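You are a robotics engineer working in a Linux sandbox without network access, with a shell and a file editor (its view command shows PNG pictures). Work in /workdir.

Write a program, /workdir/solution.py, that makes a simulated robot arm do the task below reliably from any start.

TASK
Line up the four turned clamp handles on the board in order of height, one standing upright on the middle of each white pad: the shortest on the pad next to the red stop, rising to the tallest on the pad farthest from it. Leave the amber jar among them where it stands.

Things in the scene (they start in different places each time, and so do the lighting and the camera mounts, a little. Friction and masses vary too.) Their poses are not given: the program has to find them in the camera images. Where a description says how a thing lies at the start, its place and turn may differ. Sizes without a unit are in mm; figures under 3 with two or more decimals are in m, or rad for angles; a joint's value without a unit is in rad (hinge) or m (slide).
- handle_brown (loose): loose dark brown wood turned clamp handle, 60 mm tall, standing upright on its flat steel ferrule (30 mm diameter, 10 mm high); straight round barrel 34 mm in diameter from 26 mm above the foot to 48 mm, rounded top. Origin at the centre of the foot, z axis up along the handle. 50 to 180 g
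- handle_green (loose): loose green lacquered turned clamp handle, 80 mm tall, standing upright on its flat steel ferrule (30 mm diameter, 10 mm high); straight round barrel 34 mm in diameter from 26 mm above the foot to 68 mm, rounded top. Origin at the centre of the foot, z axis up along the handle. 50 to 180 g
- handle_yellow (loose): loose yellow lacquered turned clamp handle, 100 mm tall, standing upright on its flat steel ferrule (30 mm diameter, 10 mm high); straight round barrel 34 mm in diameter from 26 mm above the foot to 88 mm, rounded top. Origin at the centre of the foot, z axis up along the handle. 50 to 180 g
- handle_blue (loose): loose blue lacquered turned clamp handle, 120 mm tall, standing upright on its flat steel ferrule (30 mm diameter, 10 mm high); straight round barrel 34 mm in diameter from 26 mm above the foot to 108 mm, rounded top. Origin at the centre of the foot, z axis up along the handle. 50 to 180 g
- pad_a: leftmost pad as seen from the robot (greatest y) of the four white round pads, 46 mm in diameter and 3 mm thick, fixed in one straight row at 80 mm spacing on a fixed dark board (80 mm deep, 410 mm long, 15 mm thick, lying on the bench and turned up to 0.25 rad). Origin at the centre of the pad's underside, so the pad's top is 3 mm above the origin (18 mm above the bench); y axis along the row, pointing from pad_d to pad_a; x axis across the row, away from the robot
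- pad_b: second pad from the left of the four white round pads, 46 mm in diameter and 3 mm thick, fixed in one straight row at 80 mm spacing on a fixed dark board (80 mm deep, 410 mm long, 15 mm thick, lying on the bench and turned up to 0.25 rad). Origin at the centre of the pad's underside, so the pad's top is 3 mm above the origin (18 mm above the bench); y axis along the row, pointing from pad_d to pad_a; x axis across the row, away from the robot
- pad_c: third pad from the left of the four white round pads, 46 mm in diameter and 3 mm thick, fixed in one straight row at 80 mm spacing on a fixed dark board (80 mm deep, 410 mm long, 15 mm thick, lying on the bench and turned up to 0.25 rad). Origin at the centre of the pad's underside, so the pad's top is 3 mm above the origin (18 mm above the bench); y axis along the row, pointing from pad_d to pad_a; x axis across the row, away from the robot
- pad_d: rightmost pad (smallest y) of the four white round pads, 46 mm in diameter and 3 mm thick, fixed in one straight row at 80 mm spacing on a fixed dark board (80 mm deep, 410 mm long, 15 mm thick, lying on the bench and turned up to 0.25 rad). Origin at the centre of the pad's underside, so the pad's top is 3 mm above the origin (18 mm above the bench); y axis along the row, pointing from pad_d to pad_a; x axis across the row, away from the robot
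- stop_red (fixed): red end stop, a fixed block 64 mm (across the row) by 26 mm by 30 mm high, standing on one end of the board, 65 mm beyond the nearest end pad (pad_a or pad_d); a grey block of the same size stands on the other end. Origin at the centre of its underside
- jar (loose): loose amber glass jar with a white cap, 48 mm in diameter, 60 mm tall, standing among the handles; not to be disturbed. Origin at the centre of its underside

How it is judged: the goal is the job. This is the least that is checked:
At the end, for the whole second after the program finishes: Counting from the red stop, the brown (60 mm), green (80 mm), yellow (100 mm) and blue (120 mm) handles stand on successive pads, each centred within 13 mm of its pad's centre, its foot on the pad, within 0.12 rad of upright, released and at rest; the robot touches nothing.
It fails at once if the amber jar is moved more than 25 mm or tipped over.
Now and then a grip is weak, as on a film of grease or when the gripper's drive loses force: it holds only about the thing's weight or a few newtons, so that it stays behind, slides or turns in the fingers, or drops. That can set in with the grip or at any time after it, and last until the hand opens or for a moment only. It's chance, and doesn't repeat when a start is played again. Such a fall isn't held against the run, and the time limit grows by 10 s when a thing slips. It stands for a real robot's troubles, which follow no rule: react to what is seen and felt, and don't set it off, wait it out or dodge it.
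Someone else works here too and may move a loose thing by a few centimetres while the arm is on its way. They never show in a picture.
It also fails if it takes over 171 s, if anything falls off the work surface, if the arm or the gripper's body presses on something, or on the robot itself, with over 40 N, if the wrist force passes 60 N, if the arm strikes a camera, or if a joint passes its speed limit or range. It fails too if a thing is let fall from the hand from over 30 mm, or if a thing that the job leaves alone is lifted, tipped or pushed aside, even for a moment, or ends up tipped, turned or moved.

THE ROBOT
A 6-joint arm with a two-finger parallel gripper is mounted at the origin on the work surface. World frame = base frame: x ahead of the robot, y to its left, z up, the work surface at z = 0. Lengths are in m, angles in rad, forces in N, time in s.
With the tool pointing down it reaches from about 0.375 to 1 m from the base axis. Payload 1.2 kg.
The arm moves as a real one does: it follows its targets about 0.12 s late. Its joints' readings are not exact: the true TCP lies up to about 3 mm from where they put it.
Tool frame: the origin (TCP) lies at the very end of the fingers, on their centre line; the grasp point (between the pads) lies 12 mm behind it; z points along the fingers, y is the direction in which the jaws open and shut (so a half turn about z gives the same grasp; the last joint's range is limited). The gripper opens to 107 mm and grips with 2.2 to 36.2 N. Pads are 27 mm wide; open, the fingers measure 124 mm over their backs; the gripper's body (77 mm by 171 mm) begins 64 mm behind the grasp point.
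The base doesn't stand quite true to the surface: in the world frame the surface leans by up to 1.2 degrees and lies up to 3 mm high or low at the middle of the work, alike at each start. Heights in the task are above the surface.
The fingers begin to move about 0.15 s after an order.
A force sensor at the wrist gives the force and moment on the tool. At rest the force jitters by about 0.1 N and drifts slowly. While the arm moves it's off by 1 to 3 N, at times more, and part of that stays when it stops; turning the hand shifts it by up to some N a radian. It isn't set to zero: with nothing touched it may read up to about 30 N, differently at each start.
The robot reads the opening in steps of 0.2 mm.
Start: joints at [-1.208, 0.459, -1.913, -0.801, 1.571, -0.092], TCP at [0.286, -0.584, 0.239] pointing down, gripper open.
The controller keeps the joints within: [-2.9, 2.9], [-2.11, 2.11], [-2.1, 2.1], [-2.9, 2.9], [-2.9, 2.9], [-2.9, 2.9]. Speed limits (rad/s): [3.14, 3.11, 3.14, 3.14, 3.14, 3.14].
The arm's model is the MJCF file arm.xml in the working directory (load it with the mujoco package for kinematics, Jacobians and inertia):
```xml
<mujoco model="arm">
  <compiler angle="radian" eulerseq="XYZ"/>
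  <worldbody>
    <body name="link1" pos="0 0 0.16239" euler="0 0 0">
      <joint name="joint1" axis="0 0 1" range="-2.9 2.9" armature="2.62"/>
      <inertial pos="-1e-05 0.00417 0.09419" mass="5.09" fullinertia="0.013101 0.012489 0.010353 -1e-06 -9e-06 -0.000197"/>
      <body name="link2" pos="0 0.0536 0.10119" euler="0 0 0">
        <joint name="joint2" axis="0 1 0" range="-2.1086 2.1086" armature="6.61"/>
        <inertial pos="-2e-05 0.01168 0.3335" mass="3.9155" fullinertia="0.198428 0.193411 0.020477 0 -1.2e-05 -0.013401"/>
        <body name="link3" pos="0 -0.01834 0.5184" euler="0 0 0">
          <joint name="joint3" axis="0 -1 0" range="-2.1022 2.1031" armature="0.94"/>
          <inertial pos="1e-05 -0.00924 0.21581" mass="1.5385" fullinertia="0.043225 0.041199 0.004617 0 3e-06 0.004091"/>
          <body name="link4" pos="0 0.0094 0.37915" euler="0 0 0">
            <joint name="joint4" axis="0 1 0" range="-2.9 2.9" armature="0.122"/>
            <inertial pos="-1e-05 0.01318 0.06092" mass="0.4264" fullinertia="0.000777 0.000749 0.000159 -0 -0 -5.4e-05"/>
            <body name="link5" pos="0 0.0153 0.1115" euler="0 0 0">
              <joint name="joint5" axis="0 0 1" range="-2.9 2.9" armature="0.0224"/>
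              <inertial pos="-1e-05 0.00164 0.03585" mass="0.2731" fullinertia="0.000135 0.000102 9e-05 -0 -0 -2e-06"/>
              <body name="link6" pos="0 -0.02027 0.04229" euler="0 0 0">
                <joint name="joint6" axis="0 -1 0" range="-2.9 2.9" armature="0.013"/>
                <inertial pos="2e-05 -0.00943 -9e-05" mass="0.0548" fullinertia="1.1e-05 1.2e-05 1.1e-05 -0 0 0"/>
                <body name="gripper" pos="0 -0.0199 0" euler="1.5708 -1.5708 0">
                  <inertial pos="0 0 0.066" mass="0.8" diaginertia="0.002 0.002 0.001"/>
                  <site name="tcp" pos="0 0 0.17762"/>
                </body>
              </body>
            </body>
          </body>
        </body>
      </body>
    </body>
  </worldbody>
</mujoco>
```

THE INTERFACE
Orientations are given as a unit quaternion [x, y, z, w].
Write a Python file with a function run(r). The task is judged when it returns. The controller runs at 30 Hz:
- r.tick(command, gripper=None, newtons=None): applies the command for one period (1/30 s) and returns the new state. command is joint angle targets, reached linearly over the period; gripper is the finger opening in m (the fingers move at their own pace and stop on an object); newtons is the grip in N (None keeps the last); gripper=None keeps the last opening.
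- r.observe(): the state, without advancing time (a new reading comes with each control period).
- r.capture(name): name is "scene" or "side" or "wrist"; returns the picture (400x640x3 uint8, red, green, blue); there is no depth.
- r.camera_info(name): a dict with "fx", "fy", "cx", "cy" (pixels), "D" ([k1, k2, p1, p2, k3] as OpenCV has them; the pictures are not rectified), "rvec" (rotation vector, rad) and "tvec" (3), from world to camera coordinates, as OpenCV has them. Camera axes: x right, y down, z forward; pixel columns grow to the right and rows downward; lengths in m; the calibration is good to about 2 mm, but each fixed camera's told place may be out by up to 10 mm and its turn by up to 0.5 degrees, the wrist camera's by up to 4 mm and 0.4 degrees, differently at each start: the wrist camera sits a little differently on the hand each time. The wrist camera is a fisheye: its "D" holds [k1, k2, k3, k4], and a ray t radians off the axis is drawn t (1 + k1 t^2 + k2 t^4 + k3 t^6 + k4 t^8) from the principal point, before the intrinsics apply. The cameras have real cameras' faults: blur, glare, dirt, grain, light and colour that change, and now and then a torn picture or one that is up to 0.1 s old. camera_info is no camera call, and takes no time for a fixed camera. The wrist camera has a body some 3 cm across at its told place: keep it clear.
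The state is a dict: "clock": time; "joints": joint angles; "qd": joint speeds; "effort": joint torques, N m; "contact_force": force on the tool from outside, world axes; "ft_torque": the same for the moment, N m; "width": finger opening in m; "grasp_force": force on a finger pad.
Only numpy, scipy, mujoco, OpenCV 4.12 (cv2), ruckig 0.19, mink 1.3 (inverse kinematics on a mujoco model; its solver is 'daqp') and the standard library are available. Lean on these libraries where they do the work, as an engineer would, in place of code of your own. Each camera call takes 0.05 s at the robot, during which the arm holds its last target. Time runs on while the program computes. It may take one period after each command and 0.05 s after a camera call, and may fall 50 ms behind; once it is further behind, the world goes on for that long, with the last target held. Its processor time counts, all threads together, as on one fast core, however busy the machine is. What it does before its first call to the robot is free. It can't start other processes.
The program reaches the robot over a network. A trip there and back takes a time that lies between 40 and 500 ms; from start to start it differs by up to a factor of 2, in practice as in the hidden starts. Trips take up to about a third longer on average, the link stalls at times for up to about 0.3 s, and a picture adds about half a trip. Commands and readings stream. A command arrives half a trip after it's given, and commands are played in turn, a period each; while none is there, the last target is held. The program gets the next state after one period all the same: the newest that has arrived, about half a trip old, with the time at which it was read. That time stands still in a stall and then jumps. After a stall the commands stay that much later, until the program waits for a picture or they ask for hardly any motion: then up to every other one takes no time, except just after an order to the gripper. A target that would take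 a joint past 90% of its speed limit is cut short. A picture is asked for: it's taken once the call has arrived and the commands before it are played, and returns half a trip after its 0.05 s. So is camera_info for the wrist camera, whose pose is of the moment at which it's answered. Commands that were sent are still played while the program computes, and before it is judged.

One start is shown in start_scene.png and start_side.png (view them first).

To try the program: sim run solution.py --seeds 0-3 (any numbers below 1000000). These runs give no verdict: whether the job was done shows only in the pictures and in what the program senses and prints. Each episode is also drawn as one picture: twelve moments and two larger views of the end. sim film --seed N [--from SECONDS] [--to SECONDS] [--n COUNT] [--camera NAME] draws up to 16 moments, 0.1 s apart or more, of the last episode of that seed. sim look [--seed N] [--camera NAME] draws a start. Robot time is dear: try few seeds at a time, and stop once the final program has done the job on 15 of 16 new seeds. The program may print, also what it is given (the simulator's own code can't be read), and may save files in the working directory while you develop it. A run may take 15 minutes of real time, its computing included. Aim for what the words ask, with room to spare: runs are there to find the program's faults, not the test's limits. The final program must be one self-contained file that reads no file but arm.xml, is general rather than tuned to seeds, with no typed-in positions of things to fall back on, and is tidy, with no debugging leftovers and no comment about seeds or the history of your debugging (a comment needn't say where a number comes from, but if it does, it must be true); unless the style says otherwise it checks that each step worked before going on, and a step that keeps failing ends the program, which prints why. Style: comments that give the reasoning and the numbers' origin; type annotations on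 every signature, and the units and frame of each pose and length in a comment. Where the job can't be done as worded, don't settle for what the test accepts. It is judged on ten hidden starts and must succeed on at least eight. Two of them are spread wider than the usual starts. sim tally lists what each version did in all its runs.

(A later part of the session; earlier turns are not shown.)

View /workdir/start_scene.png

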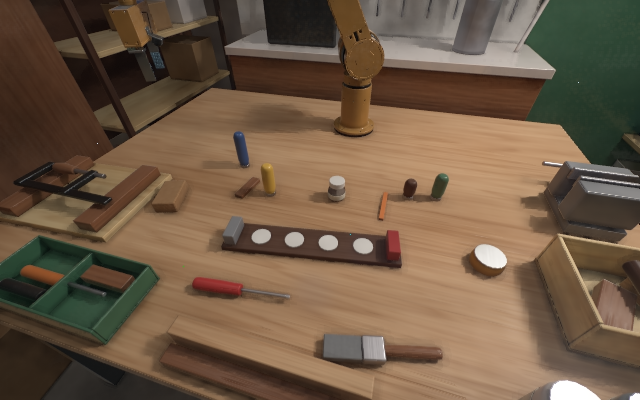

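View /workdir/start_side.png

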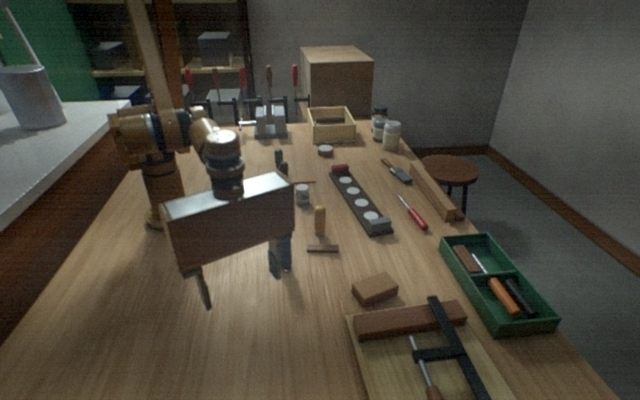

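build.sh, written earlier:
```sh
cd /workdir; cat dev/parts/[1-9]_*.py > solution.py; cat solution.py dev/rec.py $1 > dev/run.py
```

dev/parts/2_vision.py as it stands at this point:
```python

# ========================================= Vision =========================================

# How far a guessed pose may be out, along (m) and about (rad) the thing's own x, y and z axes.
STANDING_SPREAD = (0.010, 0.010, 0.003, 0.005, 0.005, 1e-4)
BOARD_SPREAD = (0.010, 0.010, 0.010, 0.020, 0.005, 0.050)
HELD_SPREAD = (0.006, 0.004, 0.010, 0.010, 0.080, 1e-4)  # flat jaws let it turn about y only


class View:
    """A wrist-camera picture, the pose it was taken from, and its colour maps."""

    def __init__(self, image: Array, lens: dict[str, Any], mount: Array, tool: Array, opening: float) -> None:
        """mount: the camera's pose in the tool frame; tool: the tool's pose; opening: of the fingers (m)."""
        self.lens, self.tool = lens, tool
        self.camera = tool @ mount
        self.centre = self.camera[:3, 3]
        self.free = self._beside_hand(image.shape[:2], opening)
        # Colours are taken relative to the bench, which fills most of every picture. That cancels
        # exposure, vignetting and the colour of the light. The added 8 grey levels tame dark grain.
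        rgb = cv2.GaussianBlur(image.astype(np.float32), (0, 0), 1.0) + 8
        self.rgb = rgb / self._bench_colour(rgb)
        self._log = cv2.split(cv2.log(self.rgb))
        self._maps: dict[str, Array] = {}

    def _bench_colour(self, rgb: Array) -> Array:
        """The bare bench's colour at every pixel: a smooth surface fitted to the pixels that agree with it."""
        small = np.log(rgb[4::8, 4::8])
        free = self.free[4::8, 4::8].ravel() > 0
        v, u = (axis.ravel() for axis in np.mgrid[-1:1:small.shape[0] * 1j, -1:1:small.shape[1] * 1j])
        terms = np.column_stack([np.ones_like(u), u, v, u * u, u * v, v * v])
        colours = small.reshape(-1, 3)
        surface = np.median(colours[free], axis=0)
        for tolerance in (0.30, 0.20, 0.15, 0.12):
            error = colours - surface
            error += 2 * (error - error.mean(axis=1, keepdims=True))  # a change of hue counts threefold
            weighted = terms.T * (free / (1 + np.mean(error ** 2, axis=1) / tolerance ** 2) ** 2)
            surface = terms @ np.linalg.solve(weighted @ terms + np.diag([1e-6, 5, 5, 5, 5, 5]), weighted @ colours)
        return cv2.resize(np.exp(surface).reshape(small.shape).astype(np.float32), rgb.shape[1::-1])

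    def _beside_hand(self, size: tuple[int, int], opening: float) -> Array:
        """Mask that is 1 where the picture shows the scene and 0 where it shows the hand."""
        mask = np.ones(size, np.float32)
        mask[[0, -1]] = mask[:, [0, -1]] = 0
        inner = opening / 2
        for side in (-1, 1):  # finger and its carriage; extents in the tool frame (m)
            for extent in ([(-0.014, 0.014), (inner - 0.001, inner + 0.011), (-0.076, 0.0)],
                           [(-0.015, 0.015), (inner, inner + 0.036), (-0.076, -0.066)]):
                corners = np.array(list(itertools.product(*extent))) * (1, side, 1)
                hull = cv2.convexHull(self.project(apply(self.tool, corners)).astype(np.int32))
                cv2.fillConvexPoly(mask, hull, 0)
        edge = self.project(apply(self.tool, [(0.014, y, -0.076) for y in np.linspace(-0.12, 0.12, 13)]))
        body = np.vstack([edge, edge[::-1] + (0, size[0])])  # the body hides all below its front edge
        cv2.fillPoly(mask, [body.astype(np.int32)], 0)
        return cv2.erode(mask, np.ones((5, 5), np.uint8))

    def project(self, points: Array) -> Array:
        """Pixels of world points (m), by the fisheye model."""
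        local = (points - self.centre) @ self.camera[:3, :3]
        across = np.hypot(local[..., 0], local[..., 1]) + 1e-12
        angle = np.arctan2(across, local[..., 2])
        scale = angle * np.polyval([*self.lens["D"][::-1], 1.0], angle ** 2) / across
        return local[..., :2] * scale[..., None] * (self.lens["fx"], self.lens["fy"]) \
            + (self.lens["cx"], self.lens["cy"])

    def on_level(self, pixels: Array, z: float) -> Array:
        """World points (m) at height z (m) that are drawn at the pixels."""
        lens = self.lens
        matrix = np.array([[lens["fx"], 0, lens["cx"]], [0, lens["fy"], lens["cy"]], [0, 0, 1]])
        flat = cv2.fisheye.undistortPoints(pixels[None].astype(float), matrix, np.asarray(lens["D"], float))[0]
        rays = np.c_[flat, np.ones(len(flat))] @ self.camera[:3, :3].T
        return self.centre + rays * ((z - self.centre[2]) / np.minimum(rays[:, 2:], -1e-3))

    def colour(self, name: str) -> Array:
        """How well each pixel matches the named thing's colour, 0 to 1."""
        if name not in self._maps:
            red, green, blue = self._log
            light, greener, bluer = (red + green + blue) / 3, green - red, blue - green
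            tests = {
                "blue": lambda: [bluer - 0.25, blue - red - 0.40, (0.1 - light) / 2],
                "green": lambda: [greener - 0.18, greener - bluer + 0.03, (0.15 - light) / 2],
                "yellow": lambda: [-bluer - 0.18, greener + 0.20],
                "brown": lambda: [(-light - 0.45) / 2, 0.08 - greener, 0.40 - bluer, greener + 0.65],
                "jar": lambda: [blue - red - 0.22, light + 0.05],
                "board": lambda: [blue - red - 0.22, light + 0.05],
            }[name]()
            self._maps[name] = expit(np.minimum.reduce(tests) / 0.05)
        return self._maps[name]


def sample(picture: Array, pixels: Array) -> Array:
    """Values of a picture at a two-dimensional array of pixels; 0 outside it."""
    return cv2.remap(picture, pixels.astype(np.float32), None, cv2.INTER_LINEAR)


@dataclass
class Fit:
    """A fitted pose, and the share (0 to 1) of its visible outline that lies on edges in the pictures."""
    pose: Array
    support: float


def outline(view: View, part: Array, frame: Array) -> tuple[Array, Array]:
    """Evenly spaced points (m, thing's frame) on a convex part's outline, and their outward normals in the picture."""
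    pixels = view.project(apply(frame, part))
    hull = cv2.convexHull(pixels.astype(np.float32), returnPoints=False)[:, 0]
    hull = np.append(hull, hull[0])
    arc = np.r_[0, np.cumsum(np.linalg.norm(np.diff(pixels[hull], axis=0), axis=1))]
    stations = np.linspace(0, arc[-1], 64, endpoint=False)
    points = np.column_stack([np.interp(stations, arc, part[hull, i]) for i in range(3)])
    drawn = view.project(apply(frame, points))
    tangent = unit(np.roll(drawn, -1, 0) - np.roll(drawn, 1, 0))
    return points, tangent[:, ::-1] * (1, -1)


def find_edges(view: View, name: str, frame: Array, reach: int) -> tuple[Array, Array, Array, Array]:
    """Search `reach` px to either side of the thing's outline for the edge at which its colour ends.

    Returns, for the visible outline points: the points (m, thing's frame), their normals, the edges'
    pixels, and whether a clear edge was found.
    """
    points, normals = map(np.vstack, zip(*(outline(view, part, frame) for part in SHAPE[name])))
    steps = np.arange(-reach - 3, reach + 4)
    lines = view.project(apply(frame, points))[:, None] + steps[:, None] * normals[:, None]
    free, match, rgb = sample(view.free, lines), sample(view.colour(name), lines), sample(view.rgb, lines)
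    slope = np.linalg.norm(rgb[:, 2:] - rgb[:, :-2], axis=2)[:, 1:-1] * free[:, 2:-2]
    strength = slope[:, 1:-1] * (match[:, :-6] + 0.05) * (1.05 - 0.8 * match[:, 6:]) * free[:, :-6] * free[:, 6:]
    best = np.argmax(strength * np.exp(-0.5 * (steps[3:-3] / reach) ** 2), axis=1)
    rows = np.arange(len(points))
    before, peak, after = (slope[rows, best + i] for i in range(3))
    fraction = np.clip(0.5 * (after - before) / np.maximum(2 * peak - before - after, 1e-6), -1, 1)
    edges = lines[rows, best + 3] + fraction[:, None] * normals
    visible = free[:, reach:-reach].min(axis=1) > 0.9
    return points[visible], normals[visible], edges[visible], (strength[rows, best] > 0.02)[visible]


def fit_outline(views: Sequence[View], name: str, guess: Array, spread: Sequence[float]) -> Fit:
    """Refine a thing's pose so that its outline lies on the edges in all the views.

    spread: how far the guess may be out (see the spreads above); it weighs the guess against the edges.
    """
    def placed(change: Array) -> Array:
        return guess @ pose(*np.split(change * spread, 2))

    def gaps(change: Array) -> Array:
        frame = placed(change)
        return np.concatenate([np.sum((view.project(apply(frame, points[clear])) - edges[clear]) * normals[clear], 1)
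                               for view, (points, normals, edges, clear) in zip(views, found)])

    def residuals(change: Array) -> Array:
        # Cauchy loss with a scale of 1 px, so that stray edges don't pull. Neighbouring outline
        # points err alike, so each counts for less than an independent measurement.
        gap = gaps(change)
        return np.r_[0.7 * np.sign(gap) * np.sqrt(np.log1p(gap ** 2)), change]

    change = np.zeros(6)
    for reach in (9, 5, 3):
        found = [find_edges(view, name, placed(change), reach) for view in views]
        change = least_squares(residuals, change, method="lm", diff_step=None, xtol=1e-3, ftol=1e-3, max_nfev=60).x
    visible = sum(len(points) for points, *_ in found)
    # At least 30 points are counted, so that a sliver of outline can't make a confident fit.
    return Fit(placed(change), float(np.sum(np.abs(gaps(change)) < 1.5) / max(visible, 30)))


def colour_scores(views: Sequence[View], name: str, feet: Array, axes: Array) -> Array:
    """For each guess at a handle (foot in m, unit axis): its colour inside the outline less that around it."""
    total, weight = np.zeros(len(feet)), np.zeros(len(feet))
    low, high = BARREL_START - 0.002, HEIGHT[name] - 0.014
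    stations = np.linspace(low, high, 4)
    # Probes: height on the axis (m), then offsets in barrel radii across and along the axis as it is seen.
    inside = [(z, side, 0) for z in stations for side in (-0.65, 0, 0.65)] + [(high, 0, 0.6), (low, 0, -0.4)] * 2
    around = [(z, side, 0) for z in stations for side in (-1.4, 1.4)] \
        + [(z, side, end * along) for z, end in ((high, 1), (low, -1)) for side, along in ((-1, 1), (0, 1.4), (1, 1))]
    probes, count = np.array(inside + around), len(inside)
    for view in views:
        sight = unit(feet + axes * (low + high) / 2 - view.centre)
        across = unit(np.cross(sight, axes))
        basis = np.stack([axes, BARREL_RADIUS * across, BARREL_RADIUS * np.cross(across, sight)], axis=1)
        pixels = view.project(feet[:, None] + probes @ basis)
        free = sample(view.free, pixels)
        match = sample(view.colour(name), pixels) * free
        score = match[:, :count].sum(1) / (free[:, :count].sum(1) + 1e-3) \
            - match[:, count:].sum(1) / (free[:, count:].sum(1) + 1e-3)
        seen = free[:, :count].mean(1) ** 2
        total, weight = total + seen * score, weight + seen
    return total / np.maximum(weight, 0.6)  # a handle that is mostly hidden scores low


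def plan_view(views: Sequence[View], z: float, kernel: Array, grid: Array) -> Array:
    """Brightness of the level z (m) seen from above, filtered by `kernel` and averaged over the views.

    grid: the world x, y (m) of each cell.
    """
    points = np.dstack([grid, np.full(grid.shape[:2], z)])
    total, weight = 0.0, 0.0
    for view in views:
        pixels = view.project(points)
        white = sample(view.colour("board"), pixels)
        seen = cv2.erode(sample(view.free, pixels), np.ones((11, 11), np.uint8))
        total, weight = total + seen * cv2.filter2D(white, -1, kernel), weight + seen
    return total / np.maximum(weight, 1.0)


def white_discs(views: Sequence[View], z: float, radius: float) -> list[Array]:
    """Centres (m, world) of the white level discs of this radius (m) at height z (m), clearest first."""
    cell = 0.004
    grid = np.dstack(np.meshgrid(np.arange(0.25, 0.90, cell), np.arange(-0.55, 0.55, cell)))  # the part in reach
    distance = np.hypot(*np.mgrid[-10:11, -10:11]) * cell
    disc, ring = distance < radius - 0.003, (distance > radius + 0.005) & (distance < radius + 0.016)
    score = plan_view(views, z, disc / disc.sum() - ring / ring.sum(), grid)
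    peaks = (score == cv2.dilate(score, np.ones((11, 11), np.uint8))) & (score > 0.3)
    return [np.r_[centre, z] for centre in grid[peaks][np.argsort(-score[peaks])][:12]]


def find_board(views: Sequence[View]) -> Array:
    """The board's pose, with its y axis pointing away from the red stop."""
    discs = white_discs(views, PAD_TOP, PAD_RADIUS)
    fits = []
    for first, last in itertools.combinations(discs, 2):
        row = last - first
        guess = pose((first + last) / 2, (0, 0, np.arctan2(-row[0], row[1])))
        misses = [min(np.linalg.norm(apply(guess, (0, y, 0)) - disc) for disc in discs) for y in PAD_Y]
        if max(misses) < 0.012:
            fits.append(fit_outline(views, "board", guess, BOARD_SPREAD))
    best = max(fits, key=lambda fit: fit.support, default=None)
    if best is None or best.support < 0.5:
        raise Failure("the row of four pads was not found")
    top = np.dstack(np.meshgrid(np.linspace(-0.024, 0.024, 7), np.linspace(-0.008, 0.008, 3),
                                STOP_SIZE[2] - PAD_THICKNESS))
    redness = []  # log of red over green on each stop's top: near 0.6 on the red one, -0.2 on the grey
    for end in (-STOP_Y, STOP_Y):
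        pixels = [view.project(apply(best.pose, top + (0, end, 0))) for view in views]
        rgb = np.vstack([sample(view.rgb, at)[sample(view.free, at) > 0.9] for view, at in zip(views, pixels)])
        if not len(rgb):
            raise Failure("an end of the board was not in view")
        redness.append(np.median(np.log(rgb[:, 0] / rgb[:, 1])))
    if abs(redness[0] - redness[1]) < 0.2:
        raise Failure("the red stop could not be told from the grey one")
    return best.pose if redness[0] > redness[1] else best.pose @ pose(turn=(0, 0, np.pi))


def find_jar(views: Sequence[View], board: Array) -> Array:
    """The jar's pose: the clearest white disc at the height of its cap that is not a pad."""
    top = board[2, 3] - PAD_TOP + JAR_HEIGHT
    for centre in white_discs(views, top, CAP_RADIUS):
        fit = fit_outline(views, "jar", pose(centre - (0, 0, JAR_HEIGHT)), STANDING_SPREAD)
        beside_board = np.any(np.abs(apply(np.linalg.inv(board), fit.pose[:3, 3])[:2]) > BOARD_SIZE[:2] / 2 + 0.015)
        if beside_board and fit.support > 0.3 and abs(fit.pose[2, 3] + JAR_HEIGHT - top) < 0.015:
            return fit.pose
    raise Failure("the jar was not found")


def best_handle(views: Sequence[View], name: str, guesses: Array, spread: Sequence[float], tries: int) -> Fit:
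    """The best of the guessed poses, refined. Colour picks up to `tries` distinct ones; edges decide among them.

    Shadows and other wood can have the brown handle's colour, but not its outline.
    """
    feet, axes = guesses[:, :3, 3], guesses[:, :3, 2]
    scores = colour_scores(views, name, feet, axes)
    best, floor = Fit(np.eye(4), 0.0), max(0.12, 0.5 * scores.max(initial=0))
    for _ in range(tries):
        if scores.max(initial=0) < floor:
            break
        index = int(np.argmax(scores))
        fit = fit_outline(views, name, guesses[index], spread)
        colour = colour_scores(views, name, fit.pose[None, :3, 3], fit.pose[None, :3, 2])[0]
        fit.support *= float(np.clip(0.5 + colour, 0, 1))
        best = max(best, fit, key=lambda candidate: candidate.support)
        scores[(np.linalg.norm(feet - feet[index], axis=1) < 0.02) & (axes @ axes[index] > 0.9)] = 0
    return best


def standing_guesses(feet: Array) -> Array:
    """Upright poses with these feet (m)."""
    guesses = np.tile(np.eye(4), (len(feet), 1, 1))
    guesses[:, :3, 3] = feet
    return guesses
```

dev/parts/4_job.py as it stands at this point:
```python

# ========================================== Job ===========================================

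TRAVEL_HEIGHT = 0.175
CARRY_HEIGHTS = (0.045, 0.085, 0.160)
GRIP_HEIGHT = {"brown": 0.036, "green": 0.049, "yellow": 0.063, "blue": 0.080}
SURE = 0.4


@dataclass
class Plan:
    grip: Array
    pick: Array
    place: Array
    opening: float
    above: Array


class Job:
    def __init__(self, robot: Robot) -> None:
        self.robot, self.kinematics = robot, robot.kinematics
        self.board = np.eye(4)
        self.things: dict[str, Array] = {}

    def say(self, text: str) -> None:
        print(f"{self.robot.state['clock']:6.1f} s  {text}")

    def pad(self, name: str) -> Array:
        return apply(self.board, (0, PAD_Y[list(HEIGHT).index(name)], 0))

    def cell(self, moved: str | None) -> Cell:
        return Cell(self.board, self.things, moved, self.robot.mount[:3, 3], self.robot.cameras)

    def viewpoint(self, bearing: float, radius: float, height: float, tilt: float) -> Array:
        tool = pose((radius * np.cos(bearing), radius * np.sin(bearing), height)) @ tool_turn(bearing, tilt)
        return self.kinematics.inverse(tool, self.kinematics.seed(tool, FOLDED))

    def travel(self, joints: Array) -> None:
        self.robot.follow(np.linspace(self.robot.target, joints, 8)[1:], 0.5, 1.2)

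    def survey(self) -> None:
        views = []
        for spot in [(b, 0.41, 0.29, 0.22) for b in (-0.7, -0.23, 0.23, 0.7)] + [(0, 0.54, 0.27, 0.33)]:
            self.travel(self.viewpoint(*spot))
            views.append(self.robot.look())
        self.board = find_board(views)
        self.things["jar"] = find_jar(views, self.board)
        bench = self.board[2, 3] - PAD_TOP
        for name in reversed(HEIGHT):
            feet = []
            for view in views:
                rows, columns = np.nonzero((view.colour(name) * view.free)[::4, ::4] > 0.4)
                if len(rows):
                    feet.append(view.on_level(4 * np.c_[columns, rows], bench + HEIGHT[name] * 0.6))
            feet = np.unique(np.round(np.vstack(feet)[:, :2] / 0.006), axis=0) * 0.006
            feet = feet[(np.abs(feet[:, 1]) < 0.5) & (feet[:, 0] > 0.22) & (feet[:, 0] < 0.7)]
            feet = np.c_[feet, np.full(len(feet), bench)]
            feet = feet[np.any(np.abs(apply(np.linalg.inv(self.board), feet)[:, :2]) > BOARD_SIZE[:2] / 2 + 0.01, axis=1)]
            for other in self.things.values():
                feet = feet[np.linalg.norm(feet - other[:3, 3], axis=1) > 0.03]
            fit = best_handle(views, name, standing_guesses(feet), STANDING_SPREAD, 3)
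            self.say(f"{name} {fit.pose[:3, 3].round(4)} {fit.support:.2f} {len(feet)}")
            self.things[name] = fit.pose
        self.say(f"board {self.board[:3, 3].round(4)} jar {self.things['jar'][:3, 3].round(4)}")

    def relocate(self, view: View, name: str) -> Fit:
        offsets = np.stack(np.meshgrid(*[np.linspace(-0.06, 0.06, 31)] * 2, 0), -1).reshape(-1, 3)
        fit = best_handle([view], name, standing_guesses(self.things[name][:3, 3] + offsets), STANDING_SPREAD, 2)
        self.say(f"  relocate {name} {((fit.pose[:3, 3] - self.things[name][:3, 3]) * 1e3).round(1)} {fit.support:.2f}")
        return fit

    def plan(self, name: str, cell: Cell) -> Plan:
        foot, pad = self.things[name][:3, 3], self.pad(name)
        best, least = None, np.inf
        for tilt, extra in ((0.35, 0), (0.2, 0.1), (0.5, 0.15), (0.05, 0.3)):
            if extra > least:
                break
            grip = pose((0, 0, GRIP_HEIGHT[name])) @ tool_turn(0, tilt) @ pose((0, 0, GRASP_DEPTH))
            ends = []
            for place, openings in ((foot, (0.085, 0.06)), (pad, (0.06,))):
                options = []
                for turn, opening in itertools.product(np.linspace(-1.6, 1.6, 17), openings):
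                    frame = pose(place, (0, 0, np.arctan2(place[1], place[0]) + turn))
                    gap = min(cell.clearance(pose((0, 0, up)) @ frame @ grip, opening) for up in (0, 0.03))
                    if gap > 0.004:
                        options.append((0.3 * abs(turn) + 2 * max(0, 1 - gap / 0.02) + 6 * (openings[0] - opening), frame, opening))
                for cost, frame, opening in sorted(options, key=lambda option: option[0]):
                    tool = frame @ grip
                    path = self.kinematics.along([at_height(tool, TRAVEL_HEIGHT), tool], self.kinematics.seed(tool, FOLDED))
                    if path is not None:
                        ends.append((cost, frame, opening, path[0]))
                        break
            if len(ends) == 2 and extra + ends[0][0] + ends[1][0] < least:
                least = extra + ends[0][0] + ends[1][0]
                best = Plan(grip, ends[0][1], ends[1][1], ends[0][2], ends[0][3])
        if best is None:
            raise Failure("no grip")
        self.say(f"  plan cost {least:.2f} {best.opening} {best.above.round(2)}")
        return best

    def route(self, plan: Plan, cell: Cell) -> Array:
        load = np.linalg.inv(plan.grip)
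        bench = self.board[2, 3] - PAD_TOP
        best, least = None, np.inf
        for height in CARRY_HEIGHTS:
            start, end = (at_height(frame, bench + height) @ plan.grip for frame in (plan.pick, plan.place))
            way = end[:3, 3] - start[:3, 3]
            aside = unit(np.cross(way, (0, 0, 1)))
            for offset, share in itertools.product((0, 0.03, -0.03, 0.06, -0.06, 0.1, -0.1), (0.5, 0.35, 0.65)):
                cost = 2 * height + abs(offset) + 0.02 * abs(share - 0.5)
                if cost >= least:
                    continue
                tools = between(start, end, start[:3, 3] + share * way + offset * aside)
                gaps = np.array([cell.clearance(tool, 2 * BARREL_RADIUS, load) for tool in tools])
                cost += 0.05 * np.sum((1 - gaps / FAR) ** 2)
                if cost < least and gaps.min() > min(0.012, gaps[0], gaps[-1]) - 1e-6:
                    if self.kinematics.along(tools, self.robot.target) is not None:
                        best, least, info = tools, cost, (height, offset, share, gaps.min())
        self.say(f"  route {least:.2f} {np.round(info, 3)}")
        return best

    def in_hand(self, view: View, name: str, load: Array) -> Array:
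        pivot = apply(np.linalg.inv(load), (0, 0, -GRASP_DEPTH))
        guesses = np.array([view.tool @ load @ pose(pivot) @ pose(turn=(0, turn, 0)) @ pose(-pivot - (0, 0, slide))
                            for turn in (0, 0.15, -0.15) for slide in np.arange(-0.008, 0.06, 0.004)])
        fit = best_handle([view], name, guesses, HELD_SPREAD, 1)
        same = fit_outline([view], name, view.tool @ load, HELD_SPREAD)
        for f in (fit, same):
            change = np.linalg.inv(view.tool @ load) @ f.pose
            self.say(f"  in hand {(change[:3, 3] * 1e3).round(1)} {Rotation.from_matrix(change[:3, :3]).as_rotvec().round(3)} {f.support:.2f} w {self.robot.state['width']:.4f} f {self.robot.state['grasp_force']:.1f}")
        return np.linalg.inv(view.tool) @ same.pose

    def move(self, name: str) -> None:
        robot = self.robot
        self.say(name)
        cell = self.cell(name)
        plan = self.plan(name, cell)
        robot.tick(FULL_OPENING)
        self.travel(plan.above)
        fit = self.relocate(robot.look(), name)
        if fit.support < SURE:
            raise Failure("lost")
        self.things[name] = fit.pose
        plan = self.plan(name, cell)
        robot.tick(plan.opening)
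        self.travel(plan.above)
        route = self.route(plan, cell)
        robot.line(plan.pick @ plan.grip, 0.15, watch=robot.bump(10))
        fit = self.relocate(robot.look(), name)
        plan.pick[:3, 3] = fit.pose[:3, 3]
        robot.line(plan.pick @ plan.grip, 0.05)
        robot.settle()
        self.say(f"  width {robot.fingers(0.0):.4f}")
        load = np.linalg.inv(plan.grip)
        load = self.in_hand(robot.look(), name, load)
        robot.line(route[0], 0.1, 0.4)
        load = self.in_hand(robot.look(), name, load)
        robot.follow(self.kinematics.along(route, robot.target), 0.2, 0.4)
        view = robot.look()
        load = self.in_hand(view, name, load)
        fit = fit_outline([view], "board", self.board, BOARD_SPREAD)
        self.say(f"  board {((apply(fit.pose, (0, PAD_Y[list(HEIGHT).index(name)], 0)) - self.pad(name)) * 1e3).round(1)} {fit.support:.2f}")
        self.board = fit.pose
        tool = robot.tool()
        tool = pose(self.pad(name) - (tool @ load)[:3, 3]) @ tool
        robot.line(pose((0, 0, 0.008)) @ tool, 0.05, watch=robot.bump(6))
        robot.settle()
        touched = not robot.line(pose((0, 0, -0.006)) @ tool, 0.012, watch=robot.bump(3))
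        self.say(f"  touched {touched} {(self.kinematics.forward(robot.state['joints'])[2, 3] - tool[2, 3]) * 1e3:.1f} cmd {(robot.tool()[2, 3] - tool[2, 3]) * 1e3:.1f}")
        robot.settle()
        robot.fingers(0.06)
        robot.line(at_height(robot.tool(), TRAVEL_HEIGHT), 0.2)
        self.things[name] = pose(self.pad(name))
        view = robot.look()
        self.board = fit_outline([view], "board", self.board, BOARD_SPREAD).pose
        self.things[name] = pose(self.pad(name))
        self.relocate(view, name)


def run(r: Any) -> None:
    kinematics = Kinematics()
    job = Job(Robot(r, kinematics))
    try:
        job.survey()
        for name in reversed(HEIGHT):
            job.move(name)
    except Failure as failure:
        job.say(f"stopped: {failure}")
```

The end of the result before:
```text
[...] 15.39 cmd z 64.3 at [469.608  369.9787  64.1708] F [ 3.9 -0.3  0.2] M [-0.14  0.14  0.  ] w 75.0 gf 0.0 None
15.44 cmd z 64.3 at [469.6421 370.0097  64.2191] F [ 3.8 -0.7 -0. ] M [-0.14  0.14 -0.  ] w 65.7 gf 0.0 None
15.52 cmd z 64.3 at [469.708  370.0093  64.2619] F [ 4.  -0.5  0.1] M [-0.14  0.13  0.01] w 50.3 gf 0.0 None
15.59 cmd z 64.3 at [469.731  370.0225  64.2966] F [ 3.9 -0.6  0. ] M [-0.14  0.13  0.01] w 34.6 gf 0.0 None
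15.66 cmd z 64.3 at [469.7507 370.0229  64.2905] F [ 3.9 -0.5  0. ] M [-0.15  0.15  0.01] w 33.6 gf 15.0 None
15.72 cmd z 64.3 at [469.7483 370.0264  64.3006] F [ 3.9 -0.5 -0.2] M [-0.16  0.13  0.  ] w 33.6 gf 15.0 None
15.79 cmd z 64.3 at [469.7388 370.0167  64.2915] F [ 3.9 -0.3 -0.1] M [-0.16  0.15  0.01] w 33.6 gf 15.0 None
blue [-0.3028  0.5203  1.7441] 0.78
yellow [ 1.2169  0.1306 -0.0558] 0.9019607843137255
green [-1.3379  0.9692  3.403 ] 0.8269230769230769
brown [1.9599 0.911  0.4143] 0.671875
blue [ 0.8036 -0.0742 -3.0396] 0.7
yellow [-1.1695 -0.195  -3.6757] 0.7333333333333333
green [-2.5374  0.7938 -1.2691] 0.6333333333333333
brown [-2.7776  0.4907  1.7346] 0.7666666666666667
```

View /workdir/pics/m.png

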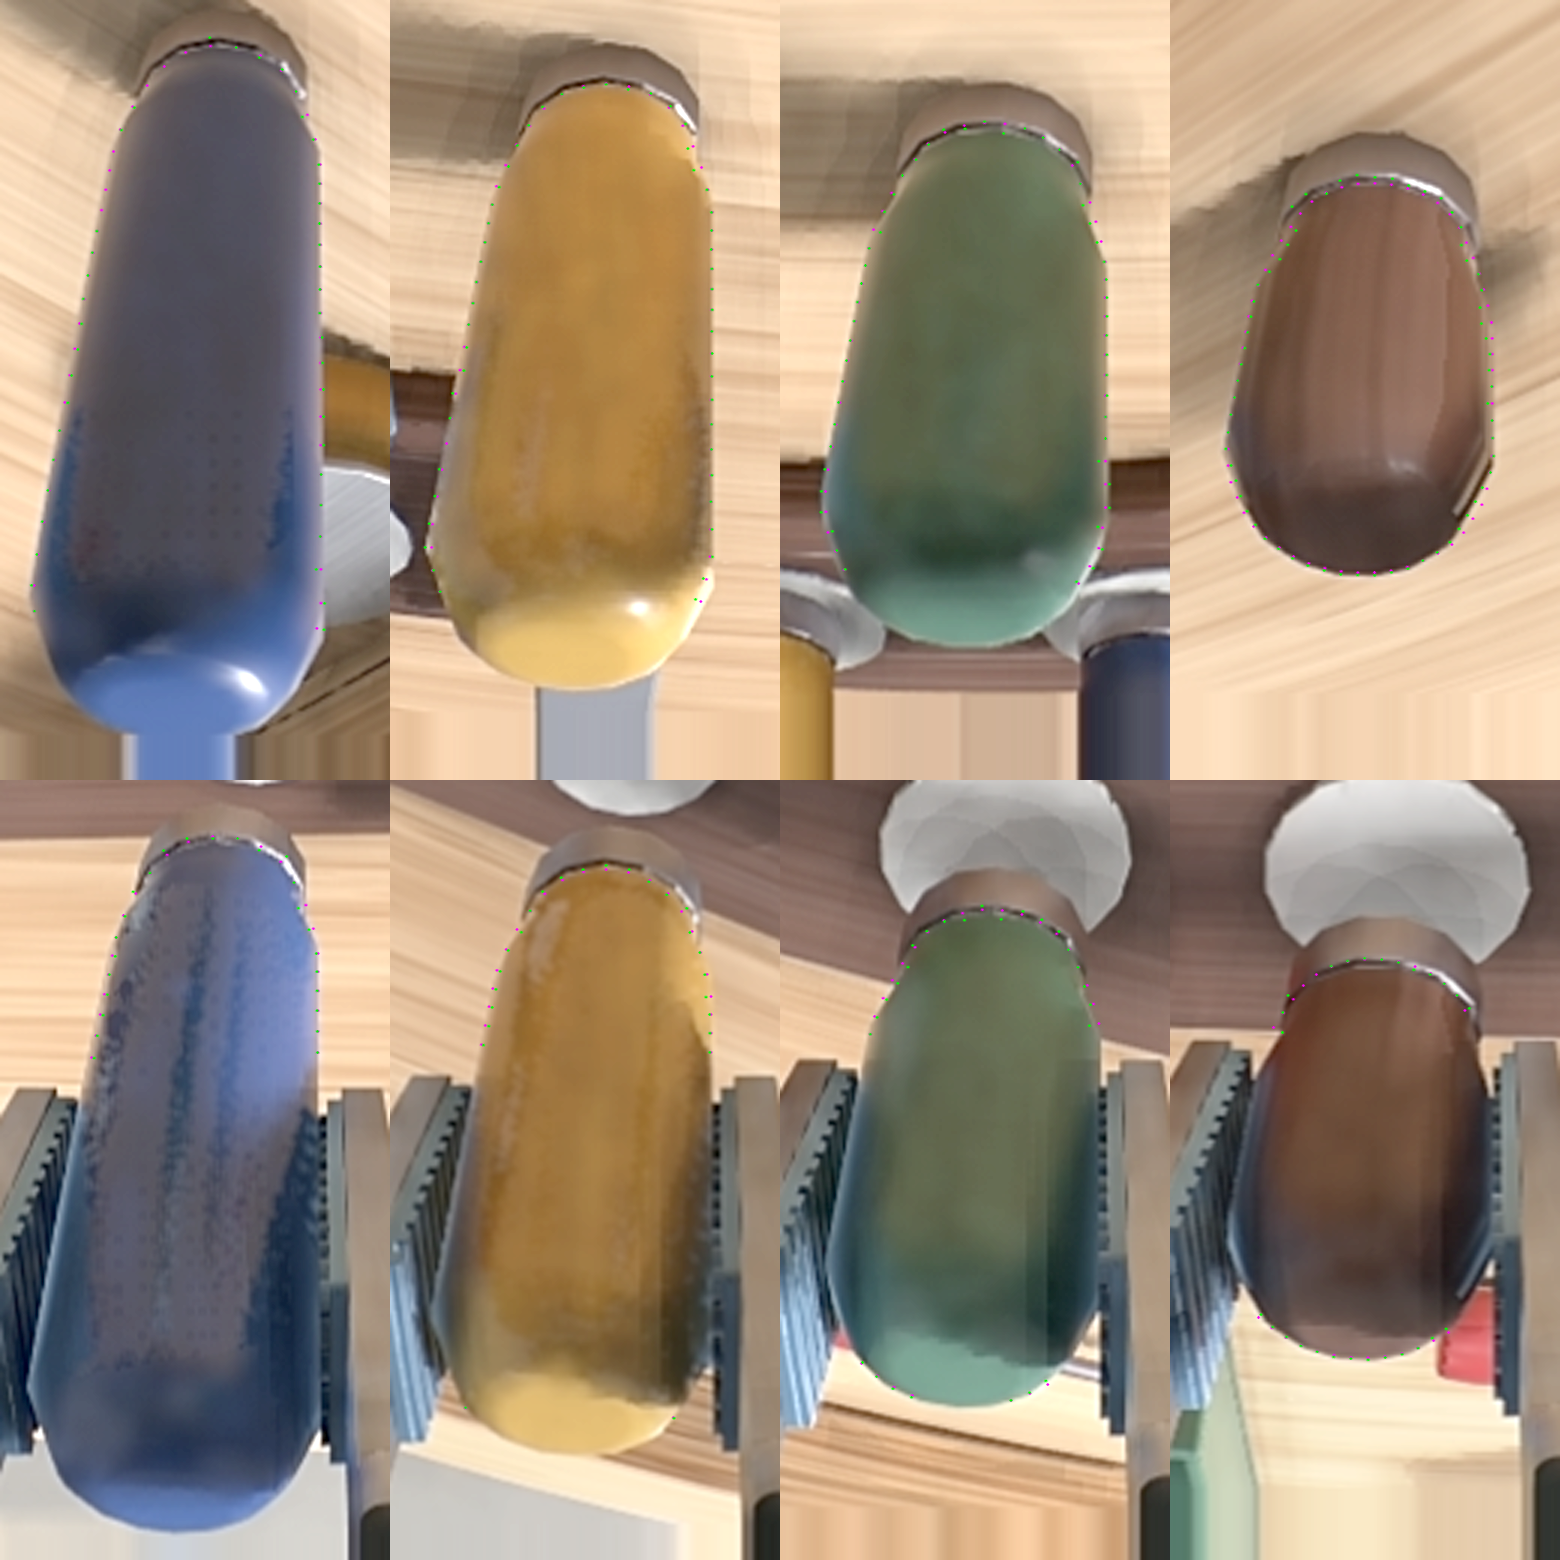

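```bash
cd /workdir; python - <<'E'
s=open('dev/parts/2_vision.py').read()
s=s.replace("HELD_SPREAD = (0.006, 0.004, 0.010, 0.010, 0.080, 1e-4)","HELD_SPREAD = (0.0005, 0.002, 0.010, 0.005, 0.010, 1e-4)").replace("(0.014, y, -0.076)","(0.010, y, -0.076)")
open('dev/parts/2_vision.py','w').write(s)
s=open('dev/parts/4_job.py').read()
s=s.replace('"green": 0.049, "yellow": 0.063, "blue": 0.080','"green": 0.048, "yellow": 0.066, "blue": 0.085').replace("pose((0, 0, -0.006)) @ tool","pose((0, 0, -0.009)) @ tool").replace("SURE = 0.4","SURE = 0.25")
open('dev/parts/4_job.py','w').write(s)
E
sh dev/build.sh; sim run dev/run.py --seeds 10-13 > log1.txt; grep -v "in hand\|plan cost" log1.txt
```

```text
seed 10: ran (73.23 s, 2.02 s of it while the program computed)
  peaks (forces smoothed over 0.04 s; joint_speed as a share of its limit): {'wrist_N': 22.34, 'joint_speed': 0.64}
  printed:
    tag 839218177
       9.5 s  blue [ 0.4569 -0.1913 -0.0086] 0.81 254
       9.5 s  yellow [ 0.514  -0.2201 -0.0088] 0.76 169
       9.5 s  green [ 0.4897  0.011  -0.01  ] 0.66 80
       9.5 s  brown [ 0.4072  0.3277 -0.0099] 0.91 1464
       9.5 s  board [0.5981 0.0489 0.0137] jar [ 0.4108  0.019  -0.007 ]
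       9.5 s  blue
      12.1 s    relocate blue [ 2.9 -1.  -3.6] 0.75
      12.4 s    route 0.17 [0.045 0.    0.65  0.021]
      14.2 s    relocate blue [-0.9  1.3  4.2] 0.81
      15.5 s    width 0.0336
      20.7 s    board [-0.4  3.  -0.4] 0.91
      22.9 s    touched True -3.8 cmd -7.6
      25.5 s    relocate blue [-0.7  0.5 -3.6] 0.81
      25.5 s  yellow
      27.7 s    relocate yellow [-0.4  1.6  0.5] 0.95
      28.0 s    route 0.18 [0.085 0.    0.5   0.036]
      29.8 s    relocate yellow [0.9 0.1 1.6] 0.93
      31.1 s    width 0.0334
      36.1 s    board [ 0.7  0.4 -0.1] 0.93
      39.1 s    touched True -2.6 cmd -6.4
      41.8 s    relocate yellow [ 1.4  0.4 -5.3] 0.91
      41.8 s  green
      43.4 s    relocate green [ 2.6  0.5 -3. ] 0.73
      43.6 s    route 0.10 [0.045 0.    0.5   0.032]
      45.6 s    relocate green [-1.7  1.2  5.8] 0.81
      47.0 s    width 0.0334
      50.6 s    board [ 0.5 -0.3 -0.4] 0.80
      52.9 s    touched True -2.5 cmd -6.4
      55.7 s    relocate green [-2.9 -0.2 -1.5] 0.84
      55.7 s  brown
      57.7 s    relocate brown [ 1.9  2.9 -4.9] 0.92
      58.0 s    route 0.18 [0.045 0.03  0.65  0.027]
      60.1 s    relocate brown [-2.  -0.2  9. ] 0.73
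      61.5 s    width 0.0334
      66.8 s    board [ 1.3  3.2 -2. ] 0.70
      68.9 s    touched True -1.1 cmd -4.8
      71.7 s    relocate brown [-26.   23.5  -0.7] 0.29
seed 11: ran (76.48 s, 2.33 s of it while the program computed)
  peaks (forces smoothed over 0.04 s; joint_speed as a share of its limit): {'wrist_N': 21.69, 'joint_speed': 0.64}
  printed:
    tag 839441769
       9.4 s  blue [ 0.4034 -0.399  -0.0089] 0.89 158
       9.4 s  yellow [ 0.444   0.0698 -0.0107] 0.68 235
       9.4 s  green [ 0.3069  0.3066 -0.0118] 0.70 33
       9.4 s  brown [ 0.4413 -0.0607 -0.0124] 0.57 1456
       9.4 s  board [ 0.5665 -0.041   0.0134] jar [ 0.4195 -0.1264 -0.0084]
       9.4 s  blue
      12.4 s    relocate blue [ 0.7  0.2 -1.1] 0.78
      12.6 s    route 0.18 [0.085 0.    0.35  0.037]
      14.4 s    relocate blue [-0.8  0.3  1.9] 0.75
      15.7 s    width 0.0336
      20.3 s    board [ 0.6 -1.3  1.5] 1.00
      23.5 s    touched False -6.4 cmd -9.0
      25.8 s    relocate blue [-0.3  0.5 -3.7] 0.86
      25.8 s  yellow
      27.5 s    relocate yellow [ 2.2  1.  -1.3] 0.97
      27.9 s    route 0.10 [0.045 0.    0.5   0.031]
      29.7 s    relocate yellow [-1.2 -0.2  5. ] 0.85
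      31.1 s    width 0.0334
      35.1 s    board [-0.4 -1.8 -0.4] 0.86
      37.5 s    touched True -3.3 cmd -6.8
      40.2 s    relocate yellow [-0.7  0.6 -3.7] 0.78
      40.2 s  green
      42.5 s    relocate green [ 0.2 -0.1 -0.8] 0.83
      42.6 s    route 0.10 [0.045 0.    0.5   0.032]
      44.5 s    relocate green [ 0.1 -0.9  5.5] 0.87
      46.1 s    width 0.0334
      51.2 s    board [-0.7  0.6 -1.1] 0.80
      53.4 s    touched True -1.8 cmd -5.6
      56.2 s    relocate green [-1.8  1.3 -2.5] 0.81
      56.2 s  brown
      58.4 s    relocate brown [-2.9  5.4  0. ] 0.81
      60.3 s    route 0.18 [ 0.045 -0.06   0.5    0.024]
      62.3 s    relocate brown [  0.9 -14.9   2.8] 0.58
      64.0 s    width 0.0332
      69.8 s    board [-5.9  4.1 -0.4] 0.65
      72.2 s    touched True -5.7 cmd -8.9
      75.0 s    relocate brown [-34.8 -43.7   3. ] 0.36
seed 12: ran (78.43 s, 2.23 s of it while the program computed)
  peaks (forces smoothed over 0.04 s; joint_speed as a share of its limit): {'wrist_N': 20.64, 'joint_speed': 0.64}
  printed:
    tag 839375052
       9.7 s  blue [ 0.3711 -0.3493 -0.0021] 0.73 142
       9.7 s  yellow [0.5286 0.1866 0.0012] 0.84 294
       9.7 s  green [ 0.486  -0.1767 -0.0009] 0.75 90
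       9.7 s  brown [ 4.402e-01  3.069e-01 -2.000e-04] 0.85 1648
       9.7 s  board [0.6204 0.0652 0.0208] jar [0.4844 0.0348 0.0029]
       9.7 s  blue
      12.8 s    relocate blue [ 4.2 -0.7 -6.3] 0.84
      13.1 s    route 0.25 [ 0.085 -0.03   0.35   0.025]
      14.9 s    relocate blue [-0.1  0.9  2.5] 0.87
      16.3 s    width 0.0336
      22.9 s    board [-0.7  2.7 -3. ] 1.00
      25.9 s    touched True -2.1 cmd -6.0
      28.6 s    relocate blue [-1.  -0.4 -2.9] 0.80
      28.6 s  yellow
      30.2 s    relocate yellow [ 0.3  2.7 -5.1] 0.98
      30.5 s    route 0.13 [0.045 0.    0.35  0.022]
      32.4 s    relocate yellow [0.1 0.2 1.9] 0.98
      33.7 s    width 0.0336
      37.4 s    board [0.9 0.4 0.1] 0.82
      39.5 s    touched True -1.5 cmd -5.6
      42.3 s    relocate yellow [ 1.7  0.2 -4.3] 0.81
      42.3 s  green
      44.3 s    relocate green [ 1.6  1.4 -3.3] 0.89
      44.6 s    route 0.14 [ 0.045 -0.03   0.35   0.032]
      46.5 s    relocate green [ 2.5 -1.4 -0.1] 0.82
      48.0 s    width 0.0336
      52.6 s    board [ 0.7 -0.2 -0.3] 0.80
      54.8 s    touched True -1.7 cmd -5.6
      57.6 s    relocate green [ 0.4 -0.  -6.1] 0.83
      57.6 s  brown
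      59.6 s    relocate brown [-55.5 -27.1  -1.2] 0.36
      60.4 s    route 0.23 [0.085 0.    0.35  0.022]
      62.4 s    relocate brown [50.9 25.6 -4.7] 0.43
      65.0 s    width 0.0334
      70.9 s    board [ 2.2 -0.3 -3. ] 0.69
      74.0 s    touched True -2.6 cmd -6.8
      76.9 s    relocate brown [ 5.3  4.8 -4.3] 0.73
seed 13: ran (78.85 s, 1.98 s of it while the program computed)
  peaks (forces smoothed over 0.04 s; joint_speed as a share of its limit): {'wrist_N': 20.57, 'joint_speed': 0.64}; upsets: ['handle_brown was moved 32 mm at 21.4 s']
  printed:
    tag 839218146
      10.0 s  blue [ 0.3478 -0.3012 -0.0032] 0.73 116
      10.0 s  yellow [ 0.3401  0.32   -0.0033] 0.77 104
      10.0 s  green [ 0.4258 -0.1909 -0.0033] 0.60 82
      10.0 s  brown [5.474e-01 2.204e-01 5.000e-04] 0.75 1308
      10.0 s  board [0.6829 0.0274 0.0187] jar [ 0.4366 -0.0237  0.0013]
      10.0 s  blue
      13.1 s    relocate blue [ 3.7 -2.4 -4.2] 0.78
      13.4 s    route 0.18 [0.045 0.06  0.35  0.032]
      15.4 s    relocate blue [ 1.4 -1.3  1.3] 0.79
      16.7 s    width 0.0336
      23.3 s    board [-1.6  1.4  0.2] 0.92
      25.9 s    touched True -4.8 cmd -8.9
      28.7 s    relocate blue [-2.5 -0.4 -3.2] 0.84
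      28.7 s  yellow
      30.9 s    relocate yellow [-0.2 -0.2 -3.4] 0.94
      31.0 s    route 0.14 [0.045 0.03  0.5   0.03 ]
      32.9 s    relocate yellow [0.8 0.2 2.6] 0.95
      34.2 s    width 0.0334
      39.8 s    board [ 0.4 -0.3  0.2] 0.84
      42.1 s    touched True -2.2 cmd -7.2
      44.9 s    relocate yellow [ 0.   0.1 -3.6] 0.81
      44.9 s  green
      47.1 s    relocate green [ 4.1 -0.3 -5.1] 0.91
      47.5 s    route 0.10 [0.045 0.    0.5   0.031]
      49.5 s    relocate green [ 1.9 -0.8  3.1] 0.80
      51.0 s    width 0.0336
      55.8 s    board [ 0.9 -0.6  0. ] 0.70
      58.1 s    touched True -2.2 cmd -6.4
      61.0 s    relocate green [-2.6 -0.8 -3.1] 0.86
      61.0 s  brown
      63.0 s    relocate brown [-18.8 -25.6  -4.5] 0.83
      63.6 s    route 0.16 [0.045 0.03  0.65  0.032]
      65.9 s    relocate brown [4.3 0.8 1.2] 0.78
      67.3 s    width 0.0334
      72.2 s    board [ 1.1 -0.  -1.2] 0.40
      74.4 s    touched True -0.7 cmd -5.2
      77.4 s    relocate brown [-33.   22.8   1.2] 0.26
seed 10 drawn, picture: /workdir/pics/film_13_10.png
seed 11 drawn, picture: /workdir/pics/film_13_11.png
seed 12 drawn, picture: /workdir/pics/film_13_12.png
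seed 13 drawn, picture: /workdir/pics/film_13_13.png
4 run
```

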